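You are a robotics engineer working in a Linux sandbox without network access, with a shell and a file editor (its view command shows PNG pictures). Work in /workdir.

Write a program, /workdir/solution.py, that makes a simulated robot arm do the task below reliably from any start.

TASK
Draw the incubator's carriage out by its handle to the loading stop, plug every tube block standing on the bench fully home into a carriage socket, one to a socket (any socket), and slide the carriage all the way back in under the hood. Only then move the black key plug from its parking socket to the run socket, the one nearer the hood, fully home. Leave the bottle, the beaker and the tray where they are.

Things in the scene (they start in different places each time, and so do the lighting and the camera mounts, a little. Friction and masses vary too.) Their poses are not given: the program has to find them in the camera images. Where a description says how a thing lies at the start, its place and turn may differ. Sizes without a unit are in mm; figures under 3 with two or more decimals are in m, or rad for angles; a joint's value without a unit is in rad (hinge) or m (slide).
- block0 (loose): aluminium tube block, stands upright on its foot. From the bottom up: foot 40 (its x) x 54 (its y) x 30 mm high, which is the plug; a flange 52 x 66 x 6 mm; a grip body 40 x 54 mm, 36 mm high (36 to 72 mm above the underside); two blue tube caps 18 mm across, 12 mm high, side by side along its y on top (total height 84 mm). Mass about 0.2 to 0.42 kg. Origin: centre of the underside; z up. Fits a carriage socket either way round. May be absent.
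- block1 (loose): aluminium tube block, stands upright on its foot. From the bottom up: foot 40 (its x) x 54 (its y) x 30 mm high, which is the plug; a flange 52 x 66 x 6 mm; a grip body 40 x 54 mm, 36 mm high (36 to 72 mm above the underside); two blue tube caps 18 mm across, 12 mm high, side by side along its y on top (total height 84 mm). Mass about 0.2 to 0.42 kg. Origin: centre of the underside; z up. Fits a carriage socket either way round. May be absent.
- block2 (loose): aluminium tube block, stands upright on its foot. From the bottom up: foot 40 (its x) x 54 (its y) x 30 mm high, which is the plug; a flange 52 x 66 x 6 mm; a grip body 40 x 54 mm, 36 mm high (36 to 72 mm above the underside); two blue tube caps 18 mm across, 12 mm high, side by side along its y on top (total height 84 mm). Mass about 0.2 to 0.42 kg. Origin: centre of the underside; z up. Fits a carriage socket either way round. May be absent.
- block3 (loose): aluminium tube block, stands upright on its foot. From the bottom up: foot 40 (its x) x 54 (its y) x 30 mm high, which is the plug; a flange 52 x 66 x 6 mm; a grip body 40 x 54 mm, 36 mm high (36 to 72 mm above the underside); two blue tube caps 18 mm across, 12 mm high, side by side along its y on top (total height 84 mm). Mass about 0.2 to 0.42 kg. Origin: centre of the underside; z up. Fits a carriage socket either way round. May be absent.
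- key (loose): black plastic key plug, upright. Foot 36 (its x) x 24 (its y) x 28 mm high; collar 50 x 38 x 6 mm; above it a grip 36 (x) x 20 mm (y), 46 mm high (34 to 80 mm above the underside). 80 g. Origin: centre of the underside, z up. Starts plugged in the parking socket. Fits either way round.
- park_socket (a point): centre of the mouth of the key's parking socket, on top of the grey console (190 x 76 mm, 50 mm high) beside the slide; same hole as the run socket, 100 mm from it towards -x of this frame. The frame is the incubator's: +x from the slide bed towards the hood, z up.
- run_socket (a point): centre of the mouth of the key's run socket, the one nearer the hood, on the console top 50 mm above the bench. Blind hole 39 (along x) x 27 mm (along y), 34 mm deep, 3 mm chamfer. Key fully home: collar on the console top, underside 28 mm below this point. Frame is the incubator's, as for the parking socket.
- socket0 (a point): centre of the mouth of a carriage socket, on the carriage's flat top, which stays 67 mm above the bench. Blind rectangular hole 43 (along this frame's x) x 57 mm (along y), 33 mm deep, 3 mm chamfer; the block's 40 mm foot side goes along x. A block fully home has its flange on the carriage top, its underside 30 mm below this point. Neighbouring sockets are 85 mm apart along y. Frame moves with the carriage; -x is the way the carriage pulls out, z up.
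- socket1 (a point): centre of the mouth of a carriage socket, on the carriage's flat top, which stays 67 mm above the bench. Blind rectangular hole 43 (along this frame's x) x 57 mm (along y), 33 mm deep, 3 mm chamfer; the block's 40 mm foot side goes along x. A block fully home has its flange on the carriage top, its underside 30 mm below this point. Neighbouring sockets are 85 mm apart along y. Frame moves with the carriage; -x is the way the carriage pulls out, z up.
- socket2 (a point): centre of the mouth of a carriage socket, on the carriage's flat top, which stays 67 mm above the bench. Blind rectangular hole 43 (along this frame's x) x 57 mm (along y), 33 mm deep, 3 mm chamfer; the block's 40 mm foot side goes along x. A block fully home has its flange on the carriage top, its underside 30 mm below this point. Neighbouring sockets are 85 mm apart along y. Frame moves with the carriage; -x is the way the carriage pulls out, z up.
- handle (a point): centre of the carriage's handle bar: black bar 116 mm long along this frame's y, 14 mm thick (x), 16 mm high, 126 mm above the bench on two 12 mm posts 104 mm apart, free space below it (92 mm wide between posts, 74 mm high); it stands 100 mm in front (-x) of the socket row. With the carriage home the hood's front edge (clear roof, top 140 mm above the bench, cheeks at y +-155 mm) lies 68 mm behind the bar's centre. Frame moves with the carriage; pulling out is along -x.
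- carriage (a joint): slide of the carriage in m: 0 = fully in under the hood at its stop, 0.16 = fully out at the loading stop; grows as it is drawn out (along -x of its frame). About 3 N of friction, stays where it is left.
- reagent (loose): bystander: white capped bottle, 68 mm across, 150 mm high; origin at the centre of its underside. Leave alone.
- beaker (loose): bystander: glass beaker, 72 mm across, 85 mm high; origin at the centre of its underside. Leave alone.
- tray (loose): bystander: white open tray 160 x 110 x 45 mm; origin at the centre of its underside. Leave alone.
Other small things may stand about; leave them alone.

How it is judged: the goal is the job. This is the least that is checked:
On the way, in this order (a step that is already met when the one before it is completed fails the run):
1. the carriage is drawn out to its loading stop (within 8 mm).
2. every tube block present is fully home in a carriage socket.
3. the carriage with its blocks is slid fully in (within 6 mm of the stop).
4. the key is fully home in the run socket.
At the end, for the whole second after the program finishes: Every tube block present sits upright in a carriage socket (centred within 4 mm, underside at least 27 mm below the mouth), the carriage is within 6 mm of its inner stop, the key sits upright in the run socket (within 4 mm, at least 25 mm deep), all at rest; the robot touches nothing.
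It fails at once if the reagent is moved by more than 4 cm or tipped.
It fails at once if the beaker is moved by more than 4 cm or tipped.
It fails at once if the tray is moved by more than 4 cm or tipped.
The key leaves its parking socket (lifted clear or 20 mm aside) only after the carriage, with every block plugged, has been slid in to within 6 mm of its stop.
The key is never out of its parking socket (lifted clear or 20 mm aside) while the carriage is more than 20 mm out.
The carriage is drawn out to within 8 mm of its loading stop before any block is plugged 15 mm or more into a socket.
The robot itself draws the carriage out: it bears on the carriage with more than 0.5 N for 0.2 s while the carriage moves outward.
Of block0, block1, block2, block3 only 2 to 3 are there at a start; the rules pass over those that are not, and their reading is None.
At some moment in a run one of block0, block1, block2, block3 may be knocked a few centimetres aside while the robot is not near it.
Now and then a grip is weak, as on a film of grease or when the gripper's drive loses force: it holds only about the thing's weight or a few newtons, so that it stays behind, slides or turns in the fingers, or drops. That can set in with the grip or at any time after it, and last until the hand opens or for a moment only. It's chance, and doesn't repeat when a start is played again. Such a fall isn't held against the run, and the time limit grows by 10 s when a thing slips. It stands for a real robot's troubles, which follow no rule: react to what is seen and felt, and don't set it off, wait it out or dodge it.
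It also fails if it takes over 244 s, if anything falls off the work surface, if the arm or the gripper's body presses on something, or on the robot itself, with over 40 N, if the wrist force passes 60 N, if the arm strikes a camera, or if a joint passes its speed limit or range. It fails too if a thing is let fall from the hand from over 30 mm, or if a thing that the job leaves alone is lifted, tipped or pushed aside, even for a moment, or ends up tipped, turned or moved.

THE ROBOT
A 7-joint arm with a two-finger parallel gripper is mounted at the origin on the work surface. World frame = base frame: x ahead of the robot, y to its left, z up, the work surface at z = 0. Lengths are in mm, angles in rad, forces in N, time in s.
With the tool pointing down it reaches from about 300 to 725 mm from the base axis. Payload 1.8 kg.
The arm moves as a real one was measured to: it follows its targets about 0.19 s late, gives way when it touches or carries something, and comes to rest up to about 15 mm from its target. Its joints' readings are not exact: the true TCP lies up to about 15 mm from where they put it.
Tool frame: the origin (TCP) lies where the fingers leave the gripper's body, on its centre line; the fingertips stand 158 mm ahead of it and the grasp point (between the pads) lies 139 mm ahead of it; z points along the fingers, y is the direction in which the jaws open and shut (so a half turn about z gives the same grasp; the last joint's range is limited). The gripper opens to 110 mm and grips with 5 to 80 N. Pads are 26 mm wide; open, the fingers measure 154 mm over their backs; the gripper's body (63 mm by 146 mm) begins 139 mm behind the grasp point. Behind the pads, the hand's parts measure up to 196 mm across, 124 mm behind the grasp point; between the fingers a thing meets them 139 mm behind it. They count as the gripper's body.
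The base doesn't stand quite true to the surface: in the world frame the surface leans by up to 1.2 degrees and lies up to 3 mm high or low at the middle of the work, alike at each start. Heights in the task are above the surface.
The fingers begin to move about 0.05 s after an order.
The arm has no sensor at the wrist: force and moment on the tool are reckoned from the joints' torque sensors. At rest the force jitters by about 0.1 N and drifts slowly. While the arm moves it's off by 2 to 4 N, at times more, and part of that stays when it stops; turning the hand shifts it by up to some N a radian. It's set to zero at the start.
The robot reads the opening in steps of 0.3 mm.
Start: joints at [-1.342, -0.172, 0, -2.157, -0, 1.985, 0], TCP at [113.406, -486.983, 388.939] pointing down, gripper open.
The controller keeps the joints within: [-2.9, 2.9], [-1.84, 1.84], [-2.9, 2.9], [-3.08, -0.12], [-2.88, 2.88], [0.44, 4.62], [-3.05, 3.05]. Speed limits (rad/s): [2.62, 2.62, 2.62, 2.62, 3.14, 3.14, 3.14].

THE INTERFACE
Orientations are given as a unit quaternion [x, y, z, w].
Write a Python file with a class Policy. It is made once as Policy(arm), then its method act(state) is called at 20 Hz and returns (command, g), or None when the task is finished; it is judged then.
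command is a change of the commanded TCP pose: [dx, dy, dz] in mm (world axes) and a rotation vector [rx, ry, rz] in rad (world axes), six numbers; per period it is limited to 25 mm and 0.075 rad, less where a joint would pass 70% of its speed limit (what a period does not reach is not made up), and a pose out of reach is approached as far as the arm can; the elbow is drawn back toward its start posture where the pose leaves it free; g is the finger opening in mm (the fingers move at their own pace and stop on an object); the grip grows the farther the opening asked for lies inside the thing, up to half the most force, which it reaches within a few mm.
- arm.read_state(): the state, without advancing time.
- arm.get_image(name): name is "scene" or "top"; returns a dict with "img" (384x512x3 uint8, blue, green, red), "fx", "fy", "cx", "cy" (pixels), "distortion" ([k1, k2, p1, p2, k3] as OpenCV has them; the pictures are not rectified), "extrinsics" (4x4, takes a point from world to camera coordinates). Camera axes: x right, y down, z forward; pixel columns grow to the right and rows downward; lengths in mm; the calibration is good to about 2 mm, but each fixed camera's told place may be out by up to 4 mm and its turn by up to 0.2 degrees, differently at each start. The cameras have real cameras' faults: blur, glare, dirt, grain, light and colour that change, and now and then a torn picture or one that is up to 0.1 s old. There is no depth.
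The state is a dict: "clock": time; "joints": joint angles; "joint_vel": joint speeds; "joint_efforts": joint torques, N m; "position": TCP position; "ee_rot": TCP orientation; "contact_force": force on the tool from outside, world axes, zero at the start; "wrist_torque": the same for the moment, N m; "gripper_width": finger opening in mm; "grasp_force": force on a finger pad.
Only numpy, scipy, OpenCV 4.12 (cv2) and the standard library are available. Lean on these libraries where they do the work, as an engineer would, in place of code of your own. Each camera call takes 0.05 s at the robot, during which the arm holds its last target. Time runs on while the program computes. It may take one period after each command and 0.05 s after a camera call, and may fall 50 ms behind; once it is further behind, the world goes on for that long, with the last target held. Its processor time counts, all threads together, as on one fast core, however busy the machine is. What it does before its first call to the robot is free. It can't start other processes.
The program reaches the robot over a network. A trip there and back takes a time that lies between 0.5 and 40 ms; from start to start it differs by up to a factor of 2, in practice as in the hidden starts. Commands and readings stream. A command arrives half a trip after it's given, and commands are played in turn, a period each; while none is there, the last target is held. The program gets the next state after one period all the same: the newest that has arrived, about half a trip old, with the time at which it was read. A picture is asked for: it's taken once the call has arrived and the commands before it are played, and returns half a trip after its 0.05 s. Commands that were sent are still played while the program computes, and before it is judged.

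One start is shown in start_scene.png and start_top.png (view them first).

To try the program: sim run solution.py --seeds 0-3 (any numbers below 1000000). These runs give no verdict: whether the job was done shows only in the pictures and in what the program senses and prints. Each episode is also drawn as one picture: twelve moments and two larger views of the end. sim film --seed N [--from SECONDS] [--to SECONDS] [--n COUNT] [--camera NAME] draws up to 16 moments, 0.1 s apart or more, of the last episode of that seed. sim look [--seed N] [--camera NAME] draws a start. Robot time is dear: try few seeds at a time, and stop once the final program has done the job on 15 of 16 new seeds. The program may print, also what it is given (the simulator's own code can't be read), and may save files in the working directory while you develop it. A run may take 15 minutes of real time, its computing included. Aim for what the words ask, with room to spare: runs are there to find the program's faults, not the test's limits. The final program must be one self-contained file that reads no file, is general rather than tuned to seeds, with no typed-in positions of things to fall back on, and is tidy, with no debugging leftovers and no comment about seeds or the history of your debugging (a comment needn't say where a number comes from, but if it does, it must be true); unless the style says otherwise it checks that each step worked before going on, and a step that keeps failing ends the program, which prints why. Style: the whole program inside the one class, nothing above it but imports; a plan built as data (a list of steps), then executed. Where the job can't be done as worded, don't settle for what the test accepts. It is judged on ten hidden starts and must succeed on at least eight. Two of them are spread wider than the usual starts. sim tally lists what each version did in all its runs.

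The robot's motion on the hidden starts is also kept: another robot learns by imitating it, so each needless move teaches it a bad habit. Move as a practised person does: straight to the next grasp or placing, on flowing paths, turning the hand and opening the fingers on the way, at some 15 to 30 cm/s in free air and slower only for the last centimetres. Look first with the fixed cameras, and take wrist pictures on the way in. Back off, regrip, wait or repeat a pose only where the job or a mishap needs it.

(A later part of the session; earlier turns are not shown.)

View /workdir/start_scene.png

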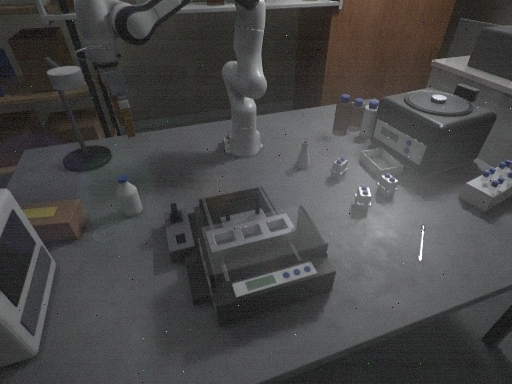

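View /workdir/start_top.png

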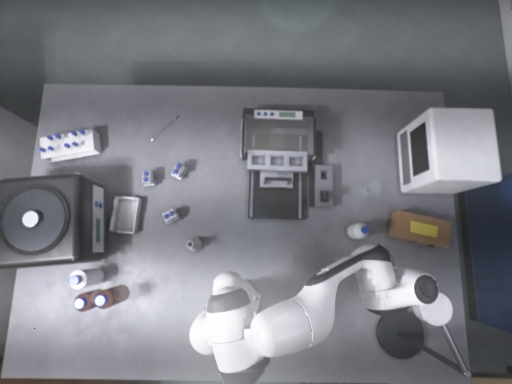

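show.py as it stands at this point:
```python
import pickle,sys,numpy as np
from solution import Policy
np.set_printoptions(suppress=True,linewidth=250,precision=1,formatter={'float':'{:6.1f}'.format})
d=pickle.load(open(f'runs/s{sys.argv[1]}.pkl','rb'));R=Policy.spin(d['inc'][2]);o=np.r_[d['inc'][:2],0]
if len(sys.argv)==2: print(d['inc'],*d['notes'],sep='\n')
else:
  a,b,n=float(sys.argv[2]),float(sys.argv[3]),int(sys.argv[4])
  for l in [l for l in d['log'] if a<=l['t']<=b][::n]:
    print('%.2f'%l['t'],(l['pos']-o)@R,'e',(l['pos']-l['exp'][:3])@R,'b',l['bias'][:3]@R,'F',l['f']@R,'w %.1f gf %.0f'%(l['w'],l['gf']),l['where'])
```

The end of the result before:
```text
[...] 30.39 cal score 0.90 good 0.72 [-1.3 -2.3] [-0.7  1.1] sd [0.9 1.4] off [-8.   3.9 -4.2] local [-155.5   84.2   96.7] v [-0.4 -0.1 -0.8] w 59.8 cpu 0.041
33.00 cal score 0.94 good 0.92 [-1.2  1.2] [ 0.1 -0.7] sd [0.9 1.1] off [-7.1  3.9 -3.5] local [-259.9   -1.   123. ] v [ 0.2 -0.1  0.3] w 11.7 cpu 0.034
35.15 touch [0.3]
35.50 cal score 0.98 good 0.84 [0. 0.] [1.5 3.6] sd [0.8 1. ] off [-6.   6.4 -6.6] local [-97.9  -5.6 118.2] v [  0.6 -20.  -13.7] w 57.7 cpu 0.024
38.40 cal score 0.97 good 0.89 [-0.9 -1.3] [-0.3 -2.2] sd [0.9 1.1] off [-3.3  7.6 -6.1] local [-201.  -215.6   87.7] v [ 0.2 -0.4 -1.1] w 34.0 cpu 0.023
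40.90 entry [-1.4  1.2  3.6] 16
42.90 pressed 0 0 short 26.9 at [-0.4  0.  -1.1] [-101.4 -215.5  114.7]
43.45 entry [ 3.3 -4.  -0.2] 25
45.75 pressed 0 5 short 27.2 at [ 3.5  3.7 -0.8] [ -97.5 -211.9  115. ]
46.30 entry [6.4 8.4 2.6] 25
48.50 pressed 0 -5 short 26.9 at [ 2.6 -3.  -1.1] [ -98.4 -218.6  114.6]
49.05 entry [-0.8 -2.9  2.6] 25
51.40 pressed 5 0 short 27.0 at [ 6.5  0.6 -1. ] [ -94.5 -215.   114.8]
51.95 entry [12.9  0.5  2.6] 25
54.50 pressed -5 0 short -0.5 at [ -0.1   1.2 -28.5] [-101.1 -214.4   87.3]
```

```bash
cd /workdir; sed -i "s/'e',(l\['pos'\]-l\['exp'\]\[:3\])@R,/'foot',((l['pos']+l['rot'].apply([0,0,63])-o)@R)[:2],'yp',np.degrees((l['rot'].as_euler('ZYX')[:2]-[d['inc'][2]+np.pi\/2,0])),'e',(l['pos']-l['exp'][:3])@R,/" show.py; python3 show.py 6 37.7 43.5 2;python3 show.py 6 51.4 55 2; python3 show.py 6 22 26 3
```

View /workdir/pics/film_25_6.png

```text
37.70 [-207.2 -213.6   87.7] foot [-208.7 -213.5] yp [   0.5   -0.1] e [  -7.4    1.4    1.7] b [   2.2   -2.1    1.9] F [  -4.9   -6.5    0.6] w 62.0 gf 0 move_key/descend/settle/until
37.80 [-206.6 -214.3   84.6] foot [-208.1 -214.3] yp [   0.5   -0.0] e [  -6.8    0.7   -1.4] b [   3.8   -2.2    2.0] F [  -4.9   -6.6    0.6] w 62.0 gf 0 move_key/descend/settle/until
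37.90 [-205.6 -214.5   84.7] foot [-207.0 -214.6] yp [   0.6    0.0] e [  -5.8    0.5   -1.3] b [   5.1   -2.3    2.1] F [  -4.9   -6.5    0.5] w 62.0 gf 0 move_key/descend/settle/until
38.00 [-204.2 -214.8   85.7] foot [-205.4 -214.9] yp [   0.6    0.1] e [  -4.4    0.2   -0.3] b [   6.1   -2.3    2.0] F [  -4.7   -6.5    0.1] w 62.0 gf 0 move_key/descend/settle/until
38.10 [-202.6 -215.1   86.8] foot [-203.6 -215.3] yp [   0.7    0.2] e [  -2.8   -0.1    0.8] b [   6.1   -2.3    2.0] F [  -4.6   -6.7   -0.2] w 62.0 gf 0 move_key/grip/until
38.20 [-201.5 -215.3   87.6] foot [-202.5 -215.5] yp [   0.7    0.2] e [  -1.7   -0.3    1.6] b [   6.1   -2.3    2.0] F [  -3.8   -6.4   -0.8] w 37.3 gf 1 move_key/grip/until
38.30 [-201.0 -215.3   87.7] foot [-201.9 -215.5] yp [   0.7    0.2] e [  -1.2   -0.3    1.7] b [   6.1   -2.3    2.0] F [  -5.2   -6.6   -0.7] w 34.0 gf 40 move_key/grip/until
38.45 [-201.0 -215.6   87.7] foot [-201.8 -215.8] yp [   0.6    0.2] e [  -0.0   -0.0  -48.0] b [   7.3   -2.0    0.3] F [  -5.0   -6.3   -0.5] w 34.0 gf 40 move_key/until
38.55 [-200.9 -215.6   87.8] foot [-201.7 -215.8] yp [   0.6    0.2] e [   0.0   -0.1  -48.0] b [   7.3   -1.9    0.5] F [  -5.3   -6.4   -1.5] w 34.0 gf 40 move_key/until
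38.65 [-199.9 -216.4   88.7] foot [-200.6 -216.6] yp [   0.6    0.2] e [   1.1   -0.8  -47.0] b [   7.1   -1.7    1.2] F [  -5.3   -6.3   -2.3] w 34.0 gf 40 move_key/until
38.75 [-198.0 -216.9   92.2] foot [-198.7 -217.1] yp [   0.5    0.2] e [   2.9   -1.4  -43.6] b [   6.4   -1.4    1.9] F [  -5.5   -7.1   -3.2] w 34.0 gf 40 move_key/until
38.85 [-197.8 -217.1   99.7] foot [-198.8 -217.1] yp [   0.3    0.0] e [   3.2   -1.6  -36.1] b [   5.9   -1.2    2.7] F [  -5.6   -6.2   -3.4] w 34.0 gf 40 move_key/until
38.95 [-197.7 -217.6  111.0] foot [-198.7 -217.4] yp [   0.1   -0.1] e [   3.3   -2.0  -24.7] b [   5.3   -0.8    3.8] F [  -6.1   -5.3   -2.1] w 34.0 gf 40 move_key/until
39.05 [-196.3 -218.2  122.5] foot [-197.0 -218.2] yp [   0.0   -0.0] e [ -95.4   -2.7  -13.2] b [   4.3   -0.2    5.4] F [  -5.8   -5.6   -1.0] w 34.0 gf 40 move_key/until
39.15 [-194.1 -218.8  130.9] foot [-194.1 -219.0] yp [  -0.0    0.2] e [ -93.1   -3.2   -4.8] b [   2.2    0.8    6.8] F [  -5.3   -5.9   -0.9] w 34.0 gf 40 move_key/until
39.25 [-193.3 -218.0  134.8] foot [-193.2 -218.3] yp [  -0.1    0.2] e [ -92.4   -2.4   -0.9] b [   1.0    1.3    7.1] F [  -6.1   -6.3   -1.7] w 34.0 gf 40 move_key/until
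39.35 [-190.6 -216.5  136.9] foot [-190.4 -216.8] yp [  -0.0    0.3] e [ -89.7   -0.9    1.1] b [   1.0    1.4    7.0] F [  -6.7   -7.0   -1.8] w 34.0 gf 40 move_key/until
39.45 [-183.2 -214.6  139.7] foot [-182.8 -215.1] yp [  -0.0    0.5] e [ -82.2    0.9    4.0] b [   1.2    1.4    6.8] F [  -8.4   -6.2   -1.1] w 34.0 gf 40 move_key/until
39.55 [-169.7 -213.7  142.6] foot [-169.2 -214.4] yp [   0.0    0.7] e [ -68.8    1.9    6.9] b [   1.3    1.3    6.6] F [  -7.8   -6.8   -0.2] w 34.0 gf 40 move_key/until
39.65 [-152.3 -213.4  144.3] foot [-151.5 -214.3] yp [   0.1    0.8] e [ -51.3    2.2    8.6] b [   1.5    1.3    6.3] F [  -7.7   -7.8    0.0] w 34.0 gf 40 move_key/until
39.75 [-134.1 -213.4  144.2] foot [-133.3 -214.3] yp [   0.1    0.9] e [ -33.1    2.2    8.4] b [   1.8    1.3    6.0] F [  -6.2   -6.3   -0.0] w 34.0 gf 40 move_key/until
39.85 [-118.4 -213.6  142.3] foot [-117.7 -214.5] yp [   0.1    0.8] e [ -17.4    2.0    9.5] b [   2.1    1.2    5.5] F [  -3.2   -6.6   -0.3] w 34.0 gf 40 move_key/insert
39.95 [-108.2 -214.3  139.2] foot [-107.7 -215.2] yp [   0.1    0.8] e [  -7.3    1.3    9.4] b [   3.0    1.0    4.8] F [  -3.6   -5.9   -0.3] w 34.0 gf 40 move_key/insert
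40.05 [-103.9 -215.4  135.2] foot [-103.5 -216.3] yp [   0.0    0.7] e [  -2.9    0.1    8.4] b [   4.3    1.0    4.3] F [  -4.2   -6.4   -0.0] w 34.0 gf 40 move_key/insert
40.15 [-103.0 -215.8  131.2] foot [-102.9 -216.6] yp [   0.0    0.6] e [  -2.0   -0.3    7.5] b [   5.1    1.1    4.2] F [  -4.2   -6.2    0.6] w 34.0 gf 40 move_key/insert
40.25 [-103.1 -215.8  128.0] foot [-103.3 -216.4] yp [  -0.0    0.5] e [  -2.1   -0.2    5.0] b [   5.7    1.2    4.2] F [  -4.5   -5.8    0.8] w 34.0 gf 40 move_key/insert
40.35 [-103.4 -215.6  125.4] foot [-103.8 -216.1] yp [  -0.0    0.5] e [  -2.4   -0.0    3.3] b [   6.4    1.1    4.0] F [  -4.9   -5.8    0.8] w 34.0 gf 40 move_key/insert
40.45 [-103.3 -215.5  123.8] foot [-103.9 -215.9] yp [  -0.0    0.4] e [  -2.3    0.1    2.5] b [   7.0    1.1    3.7] F [  -5.0   -5.6    0.8] w 34.0 gf 40 move_key/insert
40.55 [-102.8 -215.3  123.0] foot [-103.5 -215.7] yp [  -0.0    0.4] e [  -1.9    0.3    2.5] b [   7.5    1.0    3.4] F [  -5.0   -5.5    0.9] w 34.0 gf 40 move_key/insert
40.65 [-102.3 -215.1  122.4] foot [-103.0 -215.5] yp [  -0.0    0.4] e [  -1.3    0.5    3.8] b [   7.8    0.9    3.1] F [  -5.1   -5.4    0.8] w 34.0 gf 40 move_key/insert
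40.75 [-101.9 -214.9  121.7] foot [-102.6 -215.2] yp [  -0.0    0.3] e [  -0.9    0.7    6.1] b [   8.0    0.7    2.8] F [  -5.2   -5.7    0.7] w 34.0 gf 40 move_key/insert
40.85 [-102.0 -214.5  120.4] foot [-102.9 -214.9] yp [   0.0    0.3] e [  -1.1    1.0    7.7] b [   8.3    0.4    2.4] F [  -5.0   -5.3    0.4] w 34.0 gf 40 move_key/insert
40.95 [-102.6 -214.2  118.1] foot [-103.7 -214.4] yp [   0.0    0.2] e [  -1.7    1.4   10.9] b [   8.3    0.4    2.4] F [  -5.1   -5.9    0.4] w 34.0 gf 40 move_key/insert/press
41.05 [-102.3 -214.3  115.2] foot [-103.4 -214.5] yp [   0.0    0.2] e [  -0.6    1.0   12.4] b [   8.3    0.4    2.4] F [  -4.7   -5.0    9.0] w 34.0 gf 40 move_key/insert/press
41.15 [-101.8 -214.5  115.1] foot [-102.8 -214.7] yp [  -0.0    0.2] e [   2.0   -0.2   17.6] b [   8.3    0.4    2.4] F [  -6.3   -5.1    6.2] w 34.0 gf 40 move_key/insert/press
41.25 [-101.7 -214.5  115.1] foot [-102.8 -214.7] yp [  -0.0    0.2] e [   3.7   -1.0   21.7] b [   8.3    0.4    2.4] F [  -6.7   -5.1    8.2] w 34.0 gf 40 move_key/insert/press
41.35 [-101.7 -214.5  115.0] foot [-102.8 -214.7] yp [  -0.0    0.2] e [   4.8   -1.5   24.2] b [   8.3    0.4    2.4] F [  -7.4   -4.9   10.8] w 34.0 gf 40 move_key/insert/press
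41.45 [-101.7 -214.5  114.8] foot [-102.7 -214.8] yp [  -0.0    0.2] e [   5.2   -1.7   24.9] b [   8.3    0.4    2.4] F [  -7.8   -4.6   13.8] w 33.7 gf 40 move_key/insert/press
41.55 [-101.6 -214.5  114.7] foot [-102.6 -214.8] yp [  -0.0    0.2] e [   6.6   -3.1   24.7] b [   8.3    0.4    2.4] F [  -8.2   -4.5   15.0] w 34.0 gf 40 move_key/insert/press
41.65 [-101.6 -214.5  114.7] foot [-102.6 -214.7] yp [  -0.0    0.2] e [   9.0   -1.4   24.2] b [   8.3    0.4    2.4] F [  -8.3   -4.8   15.6] w 34.0 gf 40 move_key/insert/press
41.75 [-101.7 -214.6  114.7] foot [-102.7 -214.8] yp [  -0.1    0.2] e [   8.7    2.9   23.3] b [   8.3    0.4    2.4] F [  -7.7   -4.3   15.8] w 34.0 gf 40 move_key/insert/press
41.85 [-101.8 -214.9  114.7] foot [-102.7 -215.2] yp [  -0.1    0.2] e [   4.0    6.3   22.9] b [   8.3    0.4    2.4] F [  -7.0   -2.8   14.8] w 34.0 gf 40 move_key/insert/press
41.95 [-101.8 -215.2  114.7] foot [-102.7 -215.4] yp [  -0.2    0.2] e [  -3.0    4.7   23.0] b [   8.3    0.4    2.4] F [  -6.9   -2.1   14.3] w 34.0 gf 40 move_key/insert/press
42.05 [-101.6 -215.7  114.8] foot [-102.3 -215.9] yp [  -0.3    0.2] e [  -5.0   -3.1   24.1] b [   8.3    0.4    2.4] F [  -7.2   -3.3   11.9] w 34.0 gf 40 move_key/insert/press
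42.15 [-101.2 -215.4  114.7] foot [-101.9 -215.6] yp [  -0.3    0.2] e [  -1.2   -9.9   24.7] b [   8.3    0.4    2.4] F [ -10.0   -4.9   13.9] w 34.0 gf 40 move_key/insert/press
42.25 [-100.9 -214.9  114.7] foot [-101.7 -215.0] yp [  -0.2    0.1] e [   6.6  -12.2   25.6] b [   8.3    0.4    2.4] F [  -9.6   -7.2   12.5] w 34.0 gf 40 move_key/insert/press
42.35 [-100.7 -213.9  114.4] foot [-101.4 -214.0] yp [  -0.1    0.1] e [  13.9   -8.1   25.6] b [   8.3    0.4    2.4] F [  -9.6   -8.5   15.3] w 34.0 gf 40 move_key/insert/press
42.45 [-100.9 -213.8  114.4] foot [-101.6 -214.0] yp [  -0.1    0.2] e [  16.0   -0.7   24.6] b [   8.3    0.4    2.4] F [  -8.2   -8.1   16.0] w 34.0 gf 40 move_key/insert/press
42.55 [-101.6 -214.3  114.5] foot [-101.9 -214.6] yp [  -0.2    0.3] e [  12.2    5.8   24.9] b [   8.3    0.4    2.4] F [  -5.7   -5.0   13.8] w 34.0 gf 40 move_key/insert/press
42.65 [-101.9 -215.0  114.7] foot [-102.0 -215.4] yp [  -0.3    0.3] e [   5.0    7.6   25.7] b [   8.3    0.4    2.4] F [  -4.7   -3.2   13.5] w 34.0 gf 40 move_key/insert/press
42.75 [-102.0 -215.8  114.7] foot [-102.1 -216.2] yp [  -0.4    0.3] e [  -1.8    3.5   26.5] b [   8.3    0.4    2.4] F [  -4.4   -2.2   13.0] w 34.0 gf 40 move_key/insert/press
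42.85 [-101.6 -215.7  114.7] foot [-101.7 -216.1] yp [  -0.4    0.3] e [  -3.9   -3.7   27.1] b [   8.3    0.4    2.4] F [  -7.4   -3.1   14.1] w 34.0 gf 40 move_key/insert/press
42.95 [-101.3 -215.3  114.6] foot [-101.3 -215.6] yp [  -0.4    0.3] e [   0.1    0.2   -0.1] b [   8.3    0.4    0.0] F [  -9.7   -5.4   15.8] w 34.0 gf 40 move_key/insert/relax/until
43.05 [-100.7 -215.0  114.7] foot [-100.8 -215.3] yp [  -0.3    0.3] e [   0.7    0.5    0.0] b [   8.3    0.4    0.0] F [  -4.3   -5.8   -0.6] w 34.0 gf 40 move_key/insert/relax/until
43.15 [ -99.7 -214.2  113.3] foot [ -99.9 -214.5] yp [  -0.2    0.2] e [   0.5    0.3  -18.5] b [   7.4   -0.7   -0.2] F [  -4.1   -7.4   -0.3] w 34.0 gf 40 move_key/insert/until
43.25 [ -98.9 -214.5  112.4] foot [ -99.1 -214.7] yp [  -0.2    0.2] e [   1.3    0.0  -19.3] b [   7.2   -0.6   -0.1] F [  -4.1   -6.1   -0.5] w 34.0 gf 40 move_key/insert/until
43.35 [ -98.0 -214.4  113.0] foot [ -98.1 -214.6] yp [  -0.2    0.2] e [   2.2    0.1  -18.7] b [   6.6   -0.6    1.1] F [  -5.2   -6.7   -1.3] w 33.7 gf 40 move_key/insert/until
43.45 [ -97.7 -214.6  115.6] foot [ -98.0 -214.8] yp [  -0.2    0.1] e [   3.3   -4.0  -13.4] b [   6.3   -0.6    1.8] F [  -5.0   -6.5   -1.8] w 33.7 gf 40 move_key/insert/press
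51.40 [ -94.5 -215.0  114.8] foot [ -93.6 -215.2] yp [  -0.5    0.2] e [   0.0    0.0    0.0] b [   4.4   -0.8    0.0] F [  -8.4   -2.2   15.8] w 34.0 gf 40 move_key/insert/relax/until
51.50 [ -94.3 -214.6  115.0] foot [ -93.5 -214.8] yp [  -0.4    0.2] e [   0.2    0.4    0.2] b [   4.4   -0.8    0.0] F [  -7.9   -4.8   10.9] w 34.0 gf 40 move_key/insert/relax/until
51.60 [ -94.1 -214.7  115.3] foot [ -93.4 -214.9] yp [  -0.4    0.2] e [   0.0    0.0  -16.5] b [   4.1   -1.1   -1.0] F [  -4.5   -5.4    0.1] w 34.0 gf 40 move_key/insert/until
51.70 [ -94.0 -214.8  115.3] foot [ -93.4 -214.9] yp [  -0.4    0.1] e [   0.2   -0.1  -16.4] b [   4.3   -1.1   -1.7] F [  -4.9   -5.3    0.5] w 34.0 gf 40 move_key/insert/until
51.80 [ -93.8 -214.9  115.5] foot [ -93.3 -215.0] yp [  -0.4    0.1] e [   0.3   -0.2  -16.2] b [   4.3   -0.9   -1.3] F [  -4.3   -5.3   -2.0] w 34.0 gf 40 move_key/insert/until
51.90 [ -93.5 -214.9  116.8] foot [ -93.1 -214.9] yp [  -0.4    0.0] e [   0.6   -0.2  -14.9] b [   4.2   -0.8   -0.0] F [  -4.8   -5.3   -2.7] w 34.0 gf 40 move_key/insert/until
52.00 [ -92.3 -215.2  120.2] foot [ -92.0 -215.2] yp [  -0.4   -0.0] e [  13.6    0.3   -6.1] b [   4.2   -0.8   -0.0] F [  -4.8   -5.3   -2.9] w 34.0 gf 40 move_key/insert/press
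52.10 [ -90.7 -215.9  123.1] foot [ -90.3 -215.9] yp [  -0.4    0.0] e [  15.3   -0.3    2.3] b [   4.2   -0.8   -0.0] F [  -4.6   -4.6   -1.8] w 34.0 gf 40 move_key/insert/press
52.20 [ -91.1 -215.7  122.7] foot [ -90.7 -215.7] yp [  -0.3    0.0] e [  14.9   -0.1    7.5] b [   4.2   -0.8   -0.0] F [  -3.6   -5.4   -1.8] w 34.0 gf 40 move_key/insert/press
52.30 [ -94.1 -214.7  119.9] foot [ -94.1 -214.5] yp [  -0.2   -0.1] e [  11.9    0.9   10.1] b [   4.2   -0.8   -0.0] F [  -2.4   -5.3   -0.5] w 34.0 gf 40 move_key/insert/press
52.40 [ -98.8 -213.3  115.6] foot [ -99.3 -212.9] yp [  -0.1   -0.4] e [   7.2    2.2   11.3] b [   4.2   -0.8   -0.0] F [  -3.6   -6.5   -0.6] w 34.0 gf 40 move_key/insert/press
52.50 [ -99.2 -213.9  115.0] foot [ -99.7 -213.5] yp [  -0.0   -0.3] e [   8.9    0.7   15.8] b [   4.2   -0.8   -0.0] F [  -4.2   -5.5    6.7] w 34.0 gf 40 move_key/insert/press
52.60 [ -99.1 -213.9  114.9] foot [ -99.6 -213.5] yp [  -0.0   -0.3] e [  10.1    0.1   18.6] b [   4.2   -0.8   -0.0] F [  -5.3   -5.8   10.8] w 34.0 gf 40 move_key/insert/press
52.70 [ -99.2 -214.2  114.7] foot [ -99.6 -213.9] yp [  -0.0   -0.3] e [  10.5   -0.4   19.7] b [   4.2   -0.8   -0.0] F [  -5.4   -5.1   12.7] w 34.0 gf 40 move_key/insert/press
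52.80 [ -99.4 -214.3  114.7] foot [ -99.6 -214.0] yp [  -0.0   -0.2] e [  12.2   -2.0   20.6] b [   4.2   -0.8   -0.0] F [  -5.2   -4.8   13.1] w 34.0 gf 40 move_key/insert/press
52.90 [ -99.5 -214.2  114.7] foot [ -99.7 -214.0] yp [   0.0   -0.2] e [  14.8   -0.5   21.2] b [   4.2   -0.8   -0.0] F [  -5.3   -5.1   13.5] w 34.0 gf 40 move_key/insert/press
53.00 [ -99.8 -214.1  114.7] foot [ -99.7 -214.0] yp [   0.0   -0.1] e [  14.9    3.7   21.8] b [   4.2   -0.8   -0.0] F [  -4.6   -5.0   13.3] w 34.0 gf 40 move_key/insert/press
53.10 [-100.1 -214.4  114.6] foot [ -99.8 -214.4] yp [   0.0   -0.0] e [  10.6    6.8   22.7] b [   4.2   -0.8   -0.0] F [  -4.1   -3.8   12.7] w 34.0 gf 40 move_key/insert/press
53.20 [-100.2 -215.5  114.5] foot [ -99.8 -215.5] yp [   0.1    0.0] e [   4.1    4.3   24.1] b [   4.2   -0.8   -0.0] F [  -3.0   -2.5   10.9] w 34.0 gf 40 move_key/insert/press
53.30 [-100.2 -215.7  114.4] foot [ -99.7 -215.7] yp [   0.1    0.0] e [   2.1   -3.4   25.7] b [   4.2   -0.8   -0.0] F [  -3.5   -2.4   11.9] w 34.0 gf 40 move_key/insert/press
53.40 [-100.0 -215.4  114.4] foot [ -99.6 -215.4] yp [   0.1    0.0] e [   5.6  -10.1   25.9] b [   4.2   -0.8   -0.0] F [  -5.2   -4.1   14.6] w 34.0 gf 40 move_key/insert/press
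53.50 [ -99.8 -215.1  114.4] foot [ -99.4 -215.1] yp [   0.2    0.0] e [  12.6  -12.3   25.1] b [   4.2   -0.8   -0.0] F [  -6.8   -6.0   16.1] w 33.7 gf 40 move_key/insert/press
53.60 [ -99.9 -214.8  114.4] foot [ -99.5 -214.8] yp [   0.2    0.0] e [  18.9   -8.7   23.7] b [   4.2   -0.8   -0.0] F [  -5.6   -7.3   16.3] w 33.7 gf 40 move_key/insert/press
53.70 [-100.2 -214.6  114.4] foot [ -99.6 -214.7] yp [   0.2    0.1] e [  21.0   -1.2   23.1] b [   4.2   -0.8   -0.0] F [  -4.3   -7.4   15.2] w 34.0 gf 40 move_key/insert/press
53.80 [-100.8 -214.7  114.5] foot [ -99.8 -215.0] yp [   0.1    0.2] e [  17.4    5.6   23.4] b [   4.2   -0.8   -0.0] F [  -2.7   -5.7   13.6] w 34.0 gf 40 move_key/insert/press
53.90 [-101.0 -215.2  114.5] foot [ -99.9 -215.5] yp [   0.1    0.3] e [  10.2    7.8   24.1] b [   4.2   -0.8   -0.0] F [  -1.8   -2.9   13.6] w 34.0 gf 40 move_key/insert/press
54.00 [-101.2 -215.7  114.5] foot [-100.0 -216.0] yp [   0.0    0.3] e [   3.5    3.9   25.2] b [   4.2   -0.8   -0.0] F [  -2.0   -3.1   12.5] w 34.0 gf 40 move_key/insert/press
54.10 [-101.2 -216.3  114.3] foot [-100.1 -216.6] yp [  -0.0    0.3] e [   6.7    3.5   28.4] b [   4.2   -0.8   -0.0] F [  -2.9   -3.3    3.7] w 34.0 gf 40 move_key/insert/press
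54.20 [-102.3 -215.5  107.1] foot [-101.6 -215.6] yp [   0.0    0.1] e [  13.9   -3.5   26.7] b [   4.2   -0.8   -0.0] F [  -2.3   -5.0    1.9] w 34.0 gf 40 move_key/insert/press
54.30 [-101.9 -215.4   95.8] foot [-101.5 -215.4] yp [   0.0   -0.0] e [   6.3   -3.7   20.8] b [   4.2   -0.8   -0.0] F [  -1.0   -5.4    0.9] w 34.0 gf 40 move_key/insert/press
54.40 [-101.2 -214.4   87.0] foot [-100.7 -214.4] yp [   0.1   -0.0] e [  12.1    2.2   13.3] b [   4.2   -0.8   -0.0] F [ -11.1   -7.0   24.6] w 34.0 gf 40 move_key/insert/press
54.50 [-101.1 -214.4   87.3] foot [-100.6 -214.4] yp [   0.2    0.0] e [   0.0    0.0    0.0] b [   4.2   -0.8    0.0] F [  -5.6   -4.8    9.0] w 33.7 gf 40 move_key/insert/relax/until
54.60 [-101.1 -214.3   87.3] foot [-100.6 -214.4] yp [   0.2    0.0] e [  -0.0    0.0    0.1] b [   4.2   -0.8    0.0] F [  -4.8   -5.2    7.2] w 33.7 gf 40 move_key/insert/relax/until
54.70 [-100.8 -214.5   87.7] foot [-100.3 -214.5] yp [   0.2    0.0] e [   0.3   -0.1    0.4] b [   4.2   -0.8    0.0] F [  -5.6   -6.1    2.1] w 34.0 gf 40 move_key/release/until
54.80 [-100.4 -214.7   87.9] foot [ -99.9 -214.7] yp [   0.2    0.0] e [   0.7   -0.3    0.7] b [   4.2   -0.8    0.0] F [  -4.7   -6.8    0.4] w 43.0 gf 0 move_key/release/until
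54.90 [-100.3 -214.7   87.5] foot [ -99.8 -214.7] yp [   0.2    0.0] e [   0.8   -0.3    0.2] b [   4.2   -0.8    0.0] F [  -4.9   -7.0    0.3] w 59.6 gf 0 move_key/release/until
55.00 [-100.6 -214.5   86.5] foot [-100.2 -214.5] yp [   0.2   -0.0] e [  -0.2    0.1  -71.5] b [   3.7   -0.6    0.6] F [  -4.8   -6.9    0.5] w 61.7 gf 0 move_key/settle/until
22.04 [-166.3   85.8  149.7] foot [-167.8   85.8] yp [   0.4   -0.0] e [  -6.3    0.1    0.5] b [   4.8   -1.5    4.9] F [  -4.6   -5.2   -1.8] w 38.4 gf 40 plug_block/settle/until
22.19 [-164.2   84.7  149.2] foot [-165.5   84.6] yp [   0.3    0.0] e [  -5.3   -2.6    1.4] b [   6.5   -1.2    4.9] F [  -5.5   -4.8   -1.2] w 38.4 gf 40 plug_block/insert
22.39 [-163.5   84.3  149.1] foot [-164.6   84.2] yp [   0.3    0.1] e [  -4.6   -3.0    5.9] b [   8.0   -0.5    4.7] F [  -5.9   -5.0   -1.5] w 38.4 gf 40 plug_block/insert
22.54 [-161.9   85.1  146.9] foot [-162.9   84.9] yp [   0.4    0.2] e [  -3.0   -2.1    8.2] b [   9.1    0.2    4.2] F [  -6.2   -5.2   -1.3] w 38.4 gf 40 plug_block/insert
22.69 [-160.3   85.7  142.3] foot [-161.3   85.4] yp [   0.5    0.3] e [  -1.5   -1.5    8.0] b [   9.6    0.8    3.7] F [  -5.2   -4.8   -2.4] w 38.4 gf 40 plug_block/insert
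22.84 [-158.8   85.7  136.9] foot [-159.9   85.2] yp [   0.5    0.4] e [   0.0   -1.6    6.1] b [   9.6    1.4    3.5] F [  -5.3   -4.5   -1.4] w 38.4 gf 40 plug_block/insert
22.99 [-157.6   85.6  132.2] foot [-158.7   84.9] yp [   0.5    0.6] e [   1.3   -1.7    2.5] b [   9.1    2.1    3.5] F [  -5.3   -5.1   -1.1] w 38.4 gf 40 plug_block/insert
23.14 [-157.1   85.7  129.4] foot [-158.3   85.0] yp [   0.6    0.6] e [   1.7   -1.6    0.9] b [   8.4    2.7    3.7] F [  -5.0   -5.7   -1.3] w 38.4 gf 40 plug_block/insert
23.29 [-157.0   86.0  128.6] foot [-158.2   85.3] yp [   0.6    0.7] e [   1.9   -1.2    1.3] b [   7.7    3.2    3.9] F [  -5.0   -6.3   -0.8] w 38.4 gf 40 plug_block/insert
23.44 [-156.8   86.3  128.5] foot [-158.0   85.5] yp [   0.7    0.7] e [   2.0   -0.9    2.4] b [   6.9    3.6    3.5] F [  -5.1   -6.4   -0.7] w 38.4 gf 40 plug_block/insert
23.59 [-156.7   86.5  128.1] foot [-157.8   85.7] yp [   0.6    0.7] e [   2.2   -0.7    3.2] b [   6.0    3.9    2.9] F [  -5.2   -6.5   -0.5] w 38.4 gf 40 plug_block/insert
23.74 [-156.6   86.8  127.0] foot [-157.7   86.0] yp [   0.4    0.7] e [   2.3   -0.4    5.6] b [   5.4    4.0    2.5] F [  -5.1   -6.6   -0.6] w 38.4 gf 40 plug_block/insert/press
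23.89 [-156.3   87.1  126.2] foot [-157.3   86.3] yp [   0.2    0.7] e [   5.1    0.1   13.2] b [   5.4    4.0    2.5] F [  -5.6   -6.9    2.4] w 38.4 gf 40 plug_block/insert/press
24.04 [-155.8   86.6  125.6] foot [-156.7   85.8] yp [   0.1    0.7] e [   8.1   -0.1   18.2] b [   5.4    4.0    2.5] F [  -7.4   -7.7    9.9] w 38.1 gf 40 plug_block/insert/press
24.19 [-155.8   85.9  125.1] foot [-156.5   85.1] yp [  -0.0    0.7] e [   9.0   -1.7   18.8] b [   5.4    4.0    2.5] F [  -7.6   -7.5   13.2] w 38.1 gf 40 plug_block/insert/press
24.34 [-155.9   85.9  125.1] foot [-156.4   85.2] yp [  -0.0    0.6] e [  12.7   -0.6   19.3] b [   5.4    4.0    2.5] F [  -6.8   -8.2   13.3] w 38.1 gf 40 plug_block/insert/press
24.49 [-156.2   85.8  125.0] foot [-156.5   85.1] yp [  -0.0    0.6] e [  11.1    5.7   19.9] b [   5.4    4.0    2.5] F [  -5.8   -7.9   12.7] w 38.1 gf 40 plug_block/insert/press
24.64 [-156.4   84.9  124.6] foot [-156.4   84.4] yp [  -0.3    0.4] e [   1.8    5.2   20.9] b [   5.4    4.0    2.5] F [  -5.9   -5.7   12.2] w 38.1 gf 40 plug_block/insert/press
24.79 [-156.4   84.4  124.4] foot [-156.4   84.2] yp [  -0.7    0.2] e [   1.0   -6.2   22.8] b [   5.4    4.0    2.5] F [  -7.1   -6.0   12.4] w 38.1 gf 40 plug_block/insert/press
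24.94 [-156.2   85.3  124.6] foot [-156.2   85.1] yp [  -0.6    0.2] e [  10.1  -11.2   22.0] b [   5.4    4.0    2.5] F [  -7.1  -11.4   15.4] w 38.1 gf 40 plug_block/insert/press
25.09 [-156.3   88.0  124.9] foot [-156.2   87.7] yp [  -0.2    0.3] e [  18.3   -2.1   20.5] b [   5.4    4.0    2.5] F [  -5.4  -11.6   15.0] w 38.1 gf 40 plug_block/insert/press
25.24 [-156.5   90.4  125.1] foot [-156.3   90.1] yp [   0.1    0.2] e [  15.5   11.2   20.7] b [   5.4    4.0    2.5] F [  -4.0   -9.7   13.1] w 38.1 gf 40 plug_block/insert/press
25.39 [-156.9   88.6  124.7] foot [-156.3   88.4] yp [  -0.2    0.2] e [   4.5   11.1   21.2] b [   5.4    4.0    2.5] F [  -4.4   -4.0   13.0] w 38.1 gf 40 plug_block/insert/press
25.54 [-156.7   85.7  124.5] foot [-156.1   85.6] yp [  -0.6    0.1] e [  -0.2   -1.0   22.9] b [   5.4    4.0    2.5] F [  -5.4   -3.5   11.9] w 38.1 gf 40 plug_block/insert/press
25.69 [-155.9   86.1  124.8] foot [-155.3   86.0] yp [  -0.6    0.1] e [   0.7    0.7    0.4] b [   5.4    4.0    0.0] F [  -6.9   -6.3   10.6] w 38.1 gf 40 plug_block/insert/relax/until
25.84 [-155.7   88.0  125.8] foot [-155.2   87.9] yp [  -0.4    0.1] e [   0.0    0.4  -15.9] b [   4.5    1.5   -2.5] F [  -4.8   -7.1    3.2] w 38.1 gf 40 plug_block/insert/until
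25.99 [-155.7   88.0  125.9] foot [-155.2   87.9] yp [  -0.4    0.2] e [   0.1    0.4  -15.8] b [   4.7    1.5   -2.2] F [  -4.5   -6.4    0.3] w 38.1 gf 40 plug_block/insert/until
```

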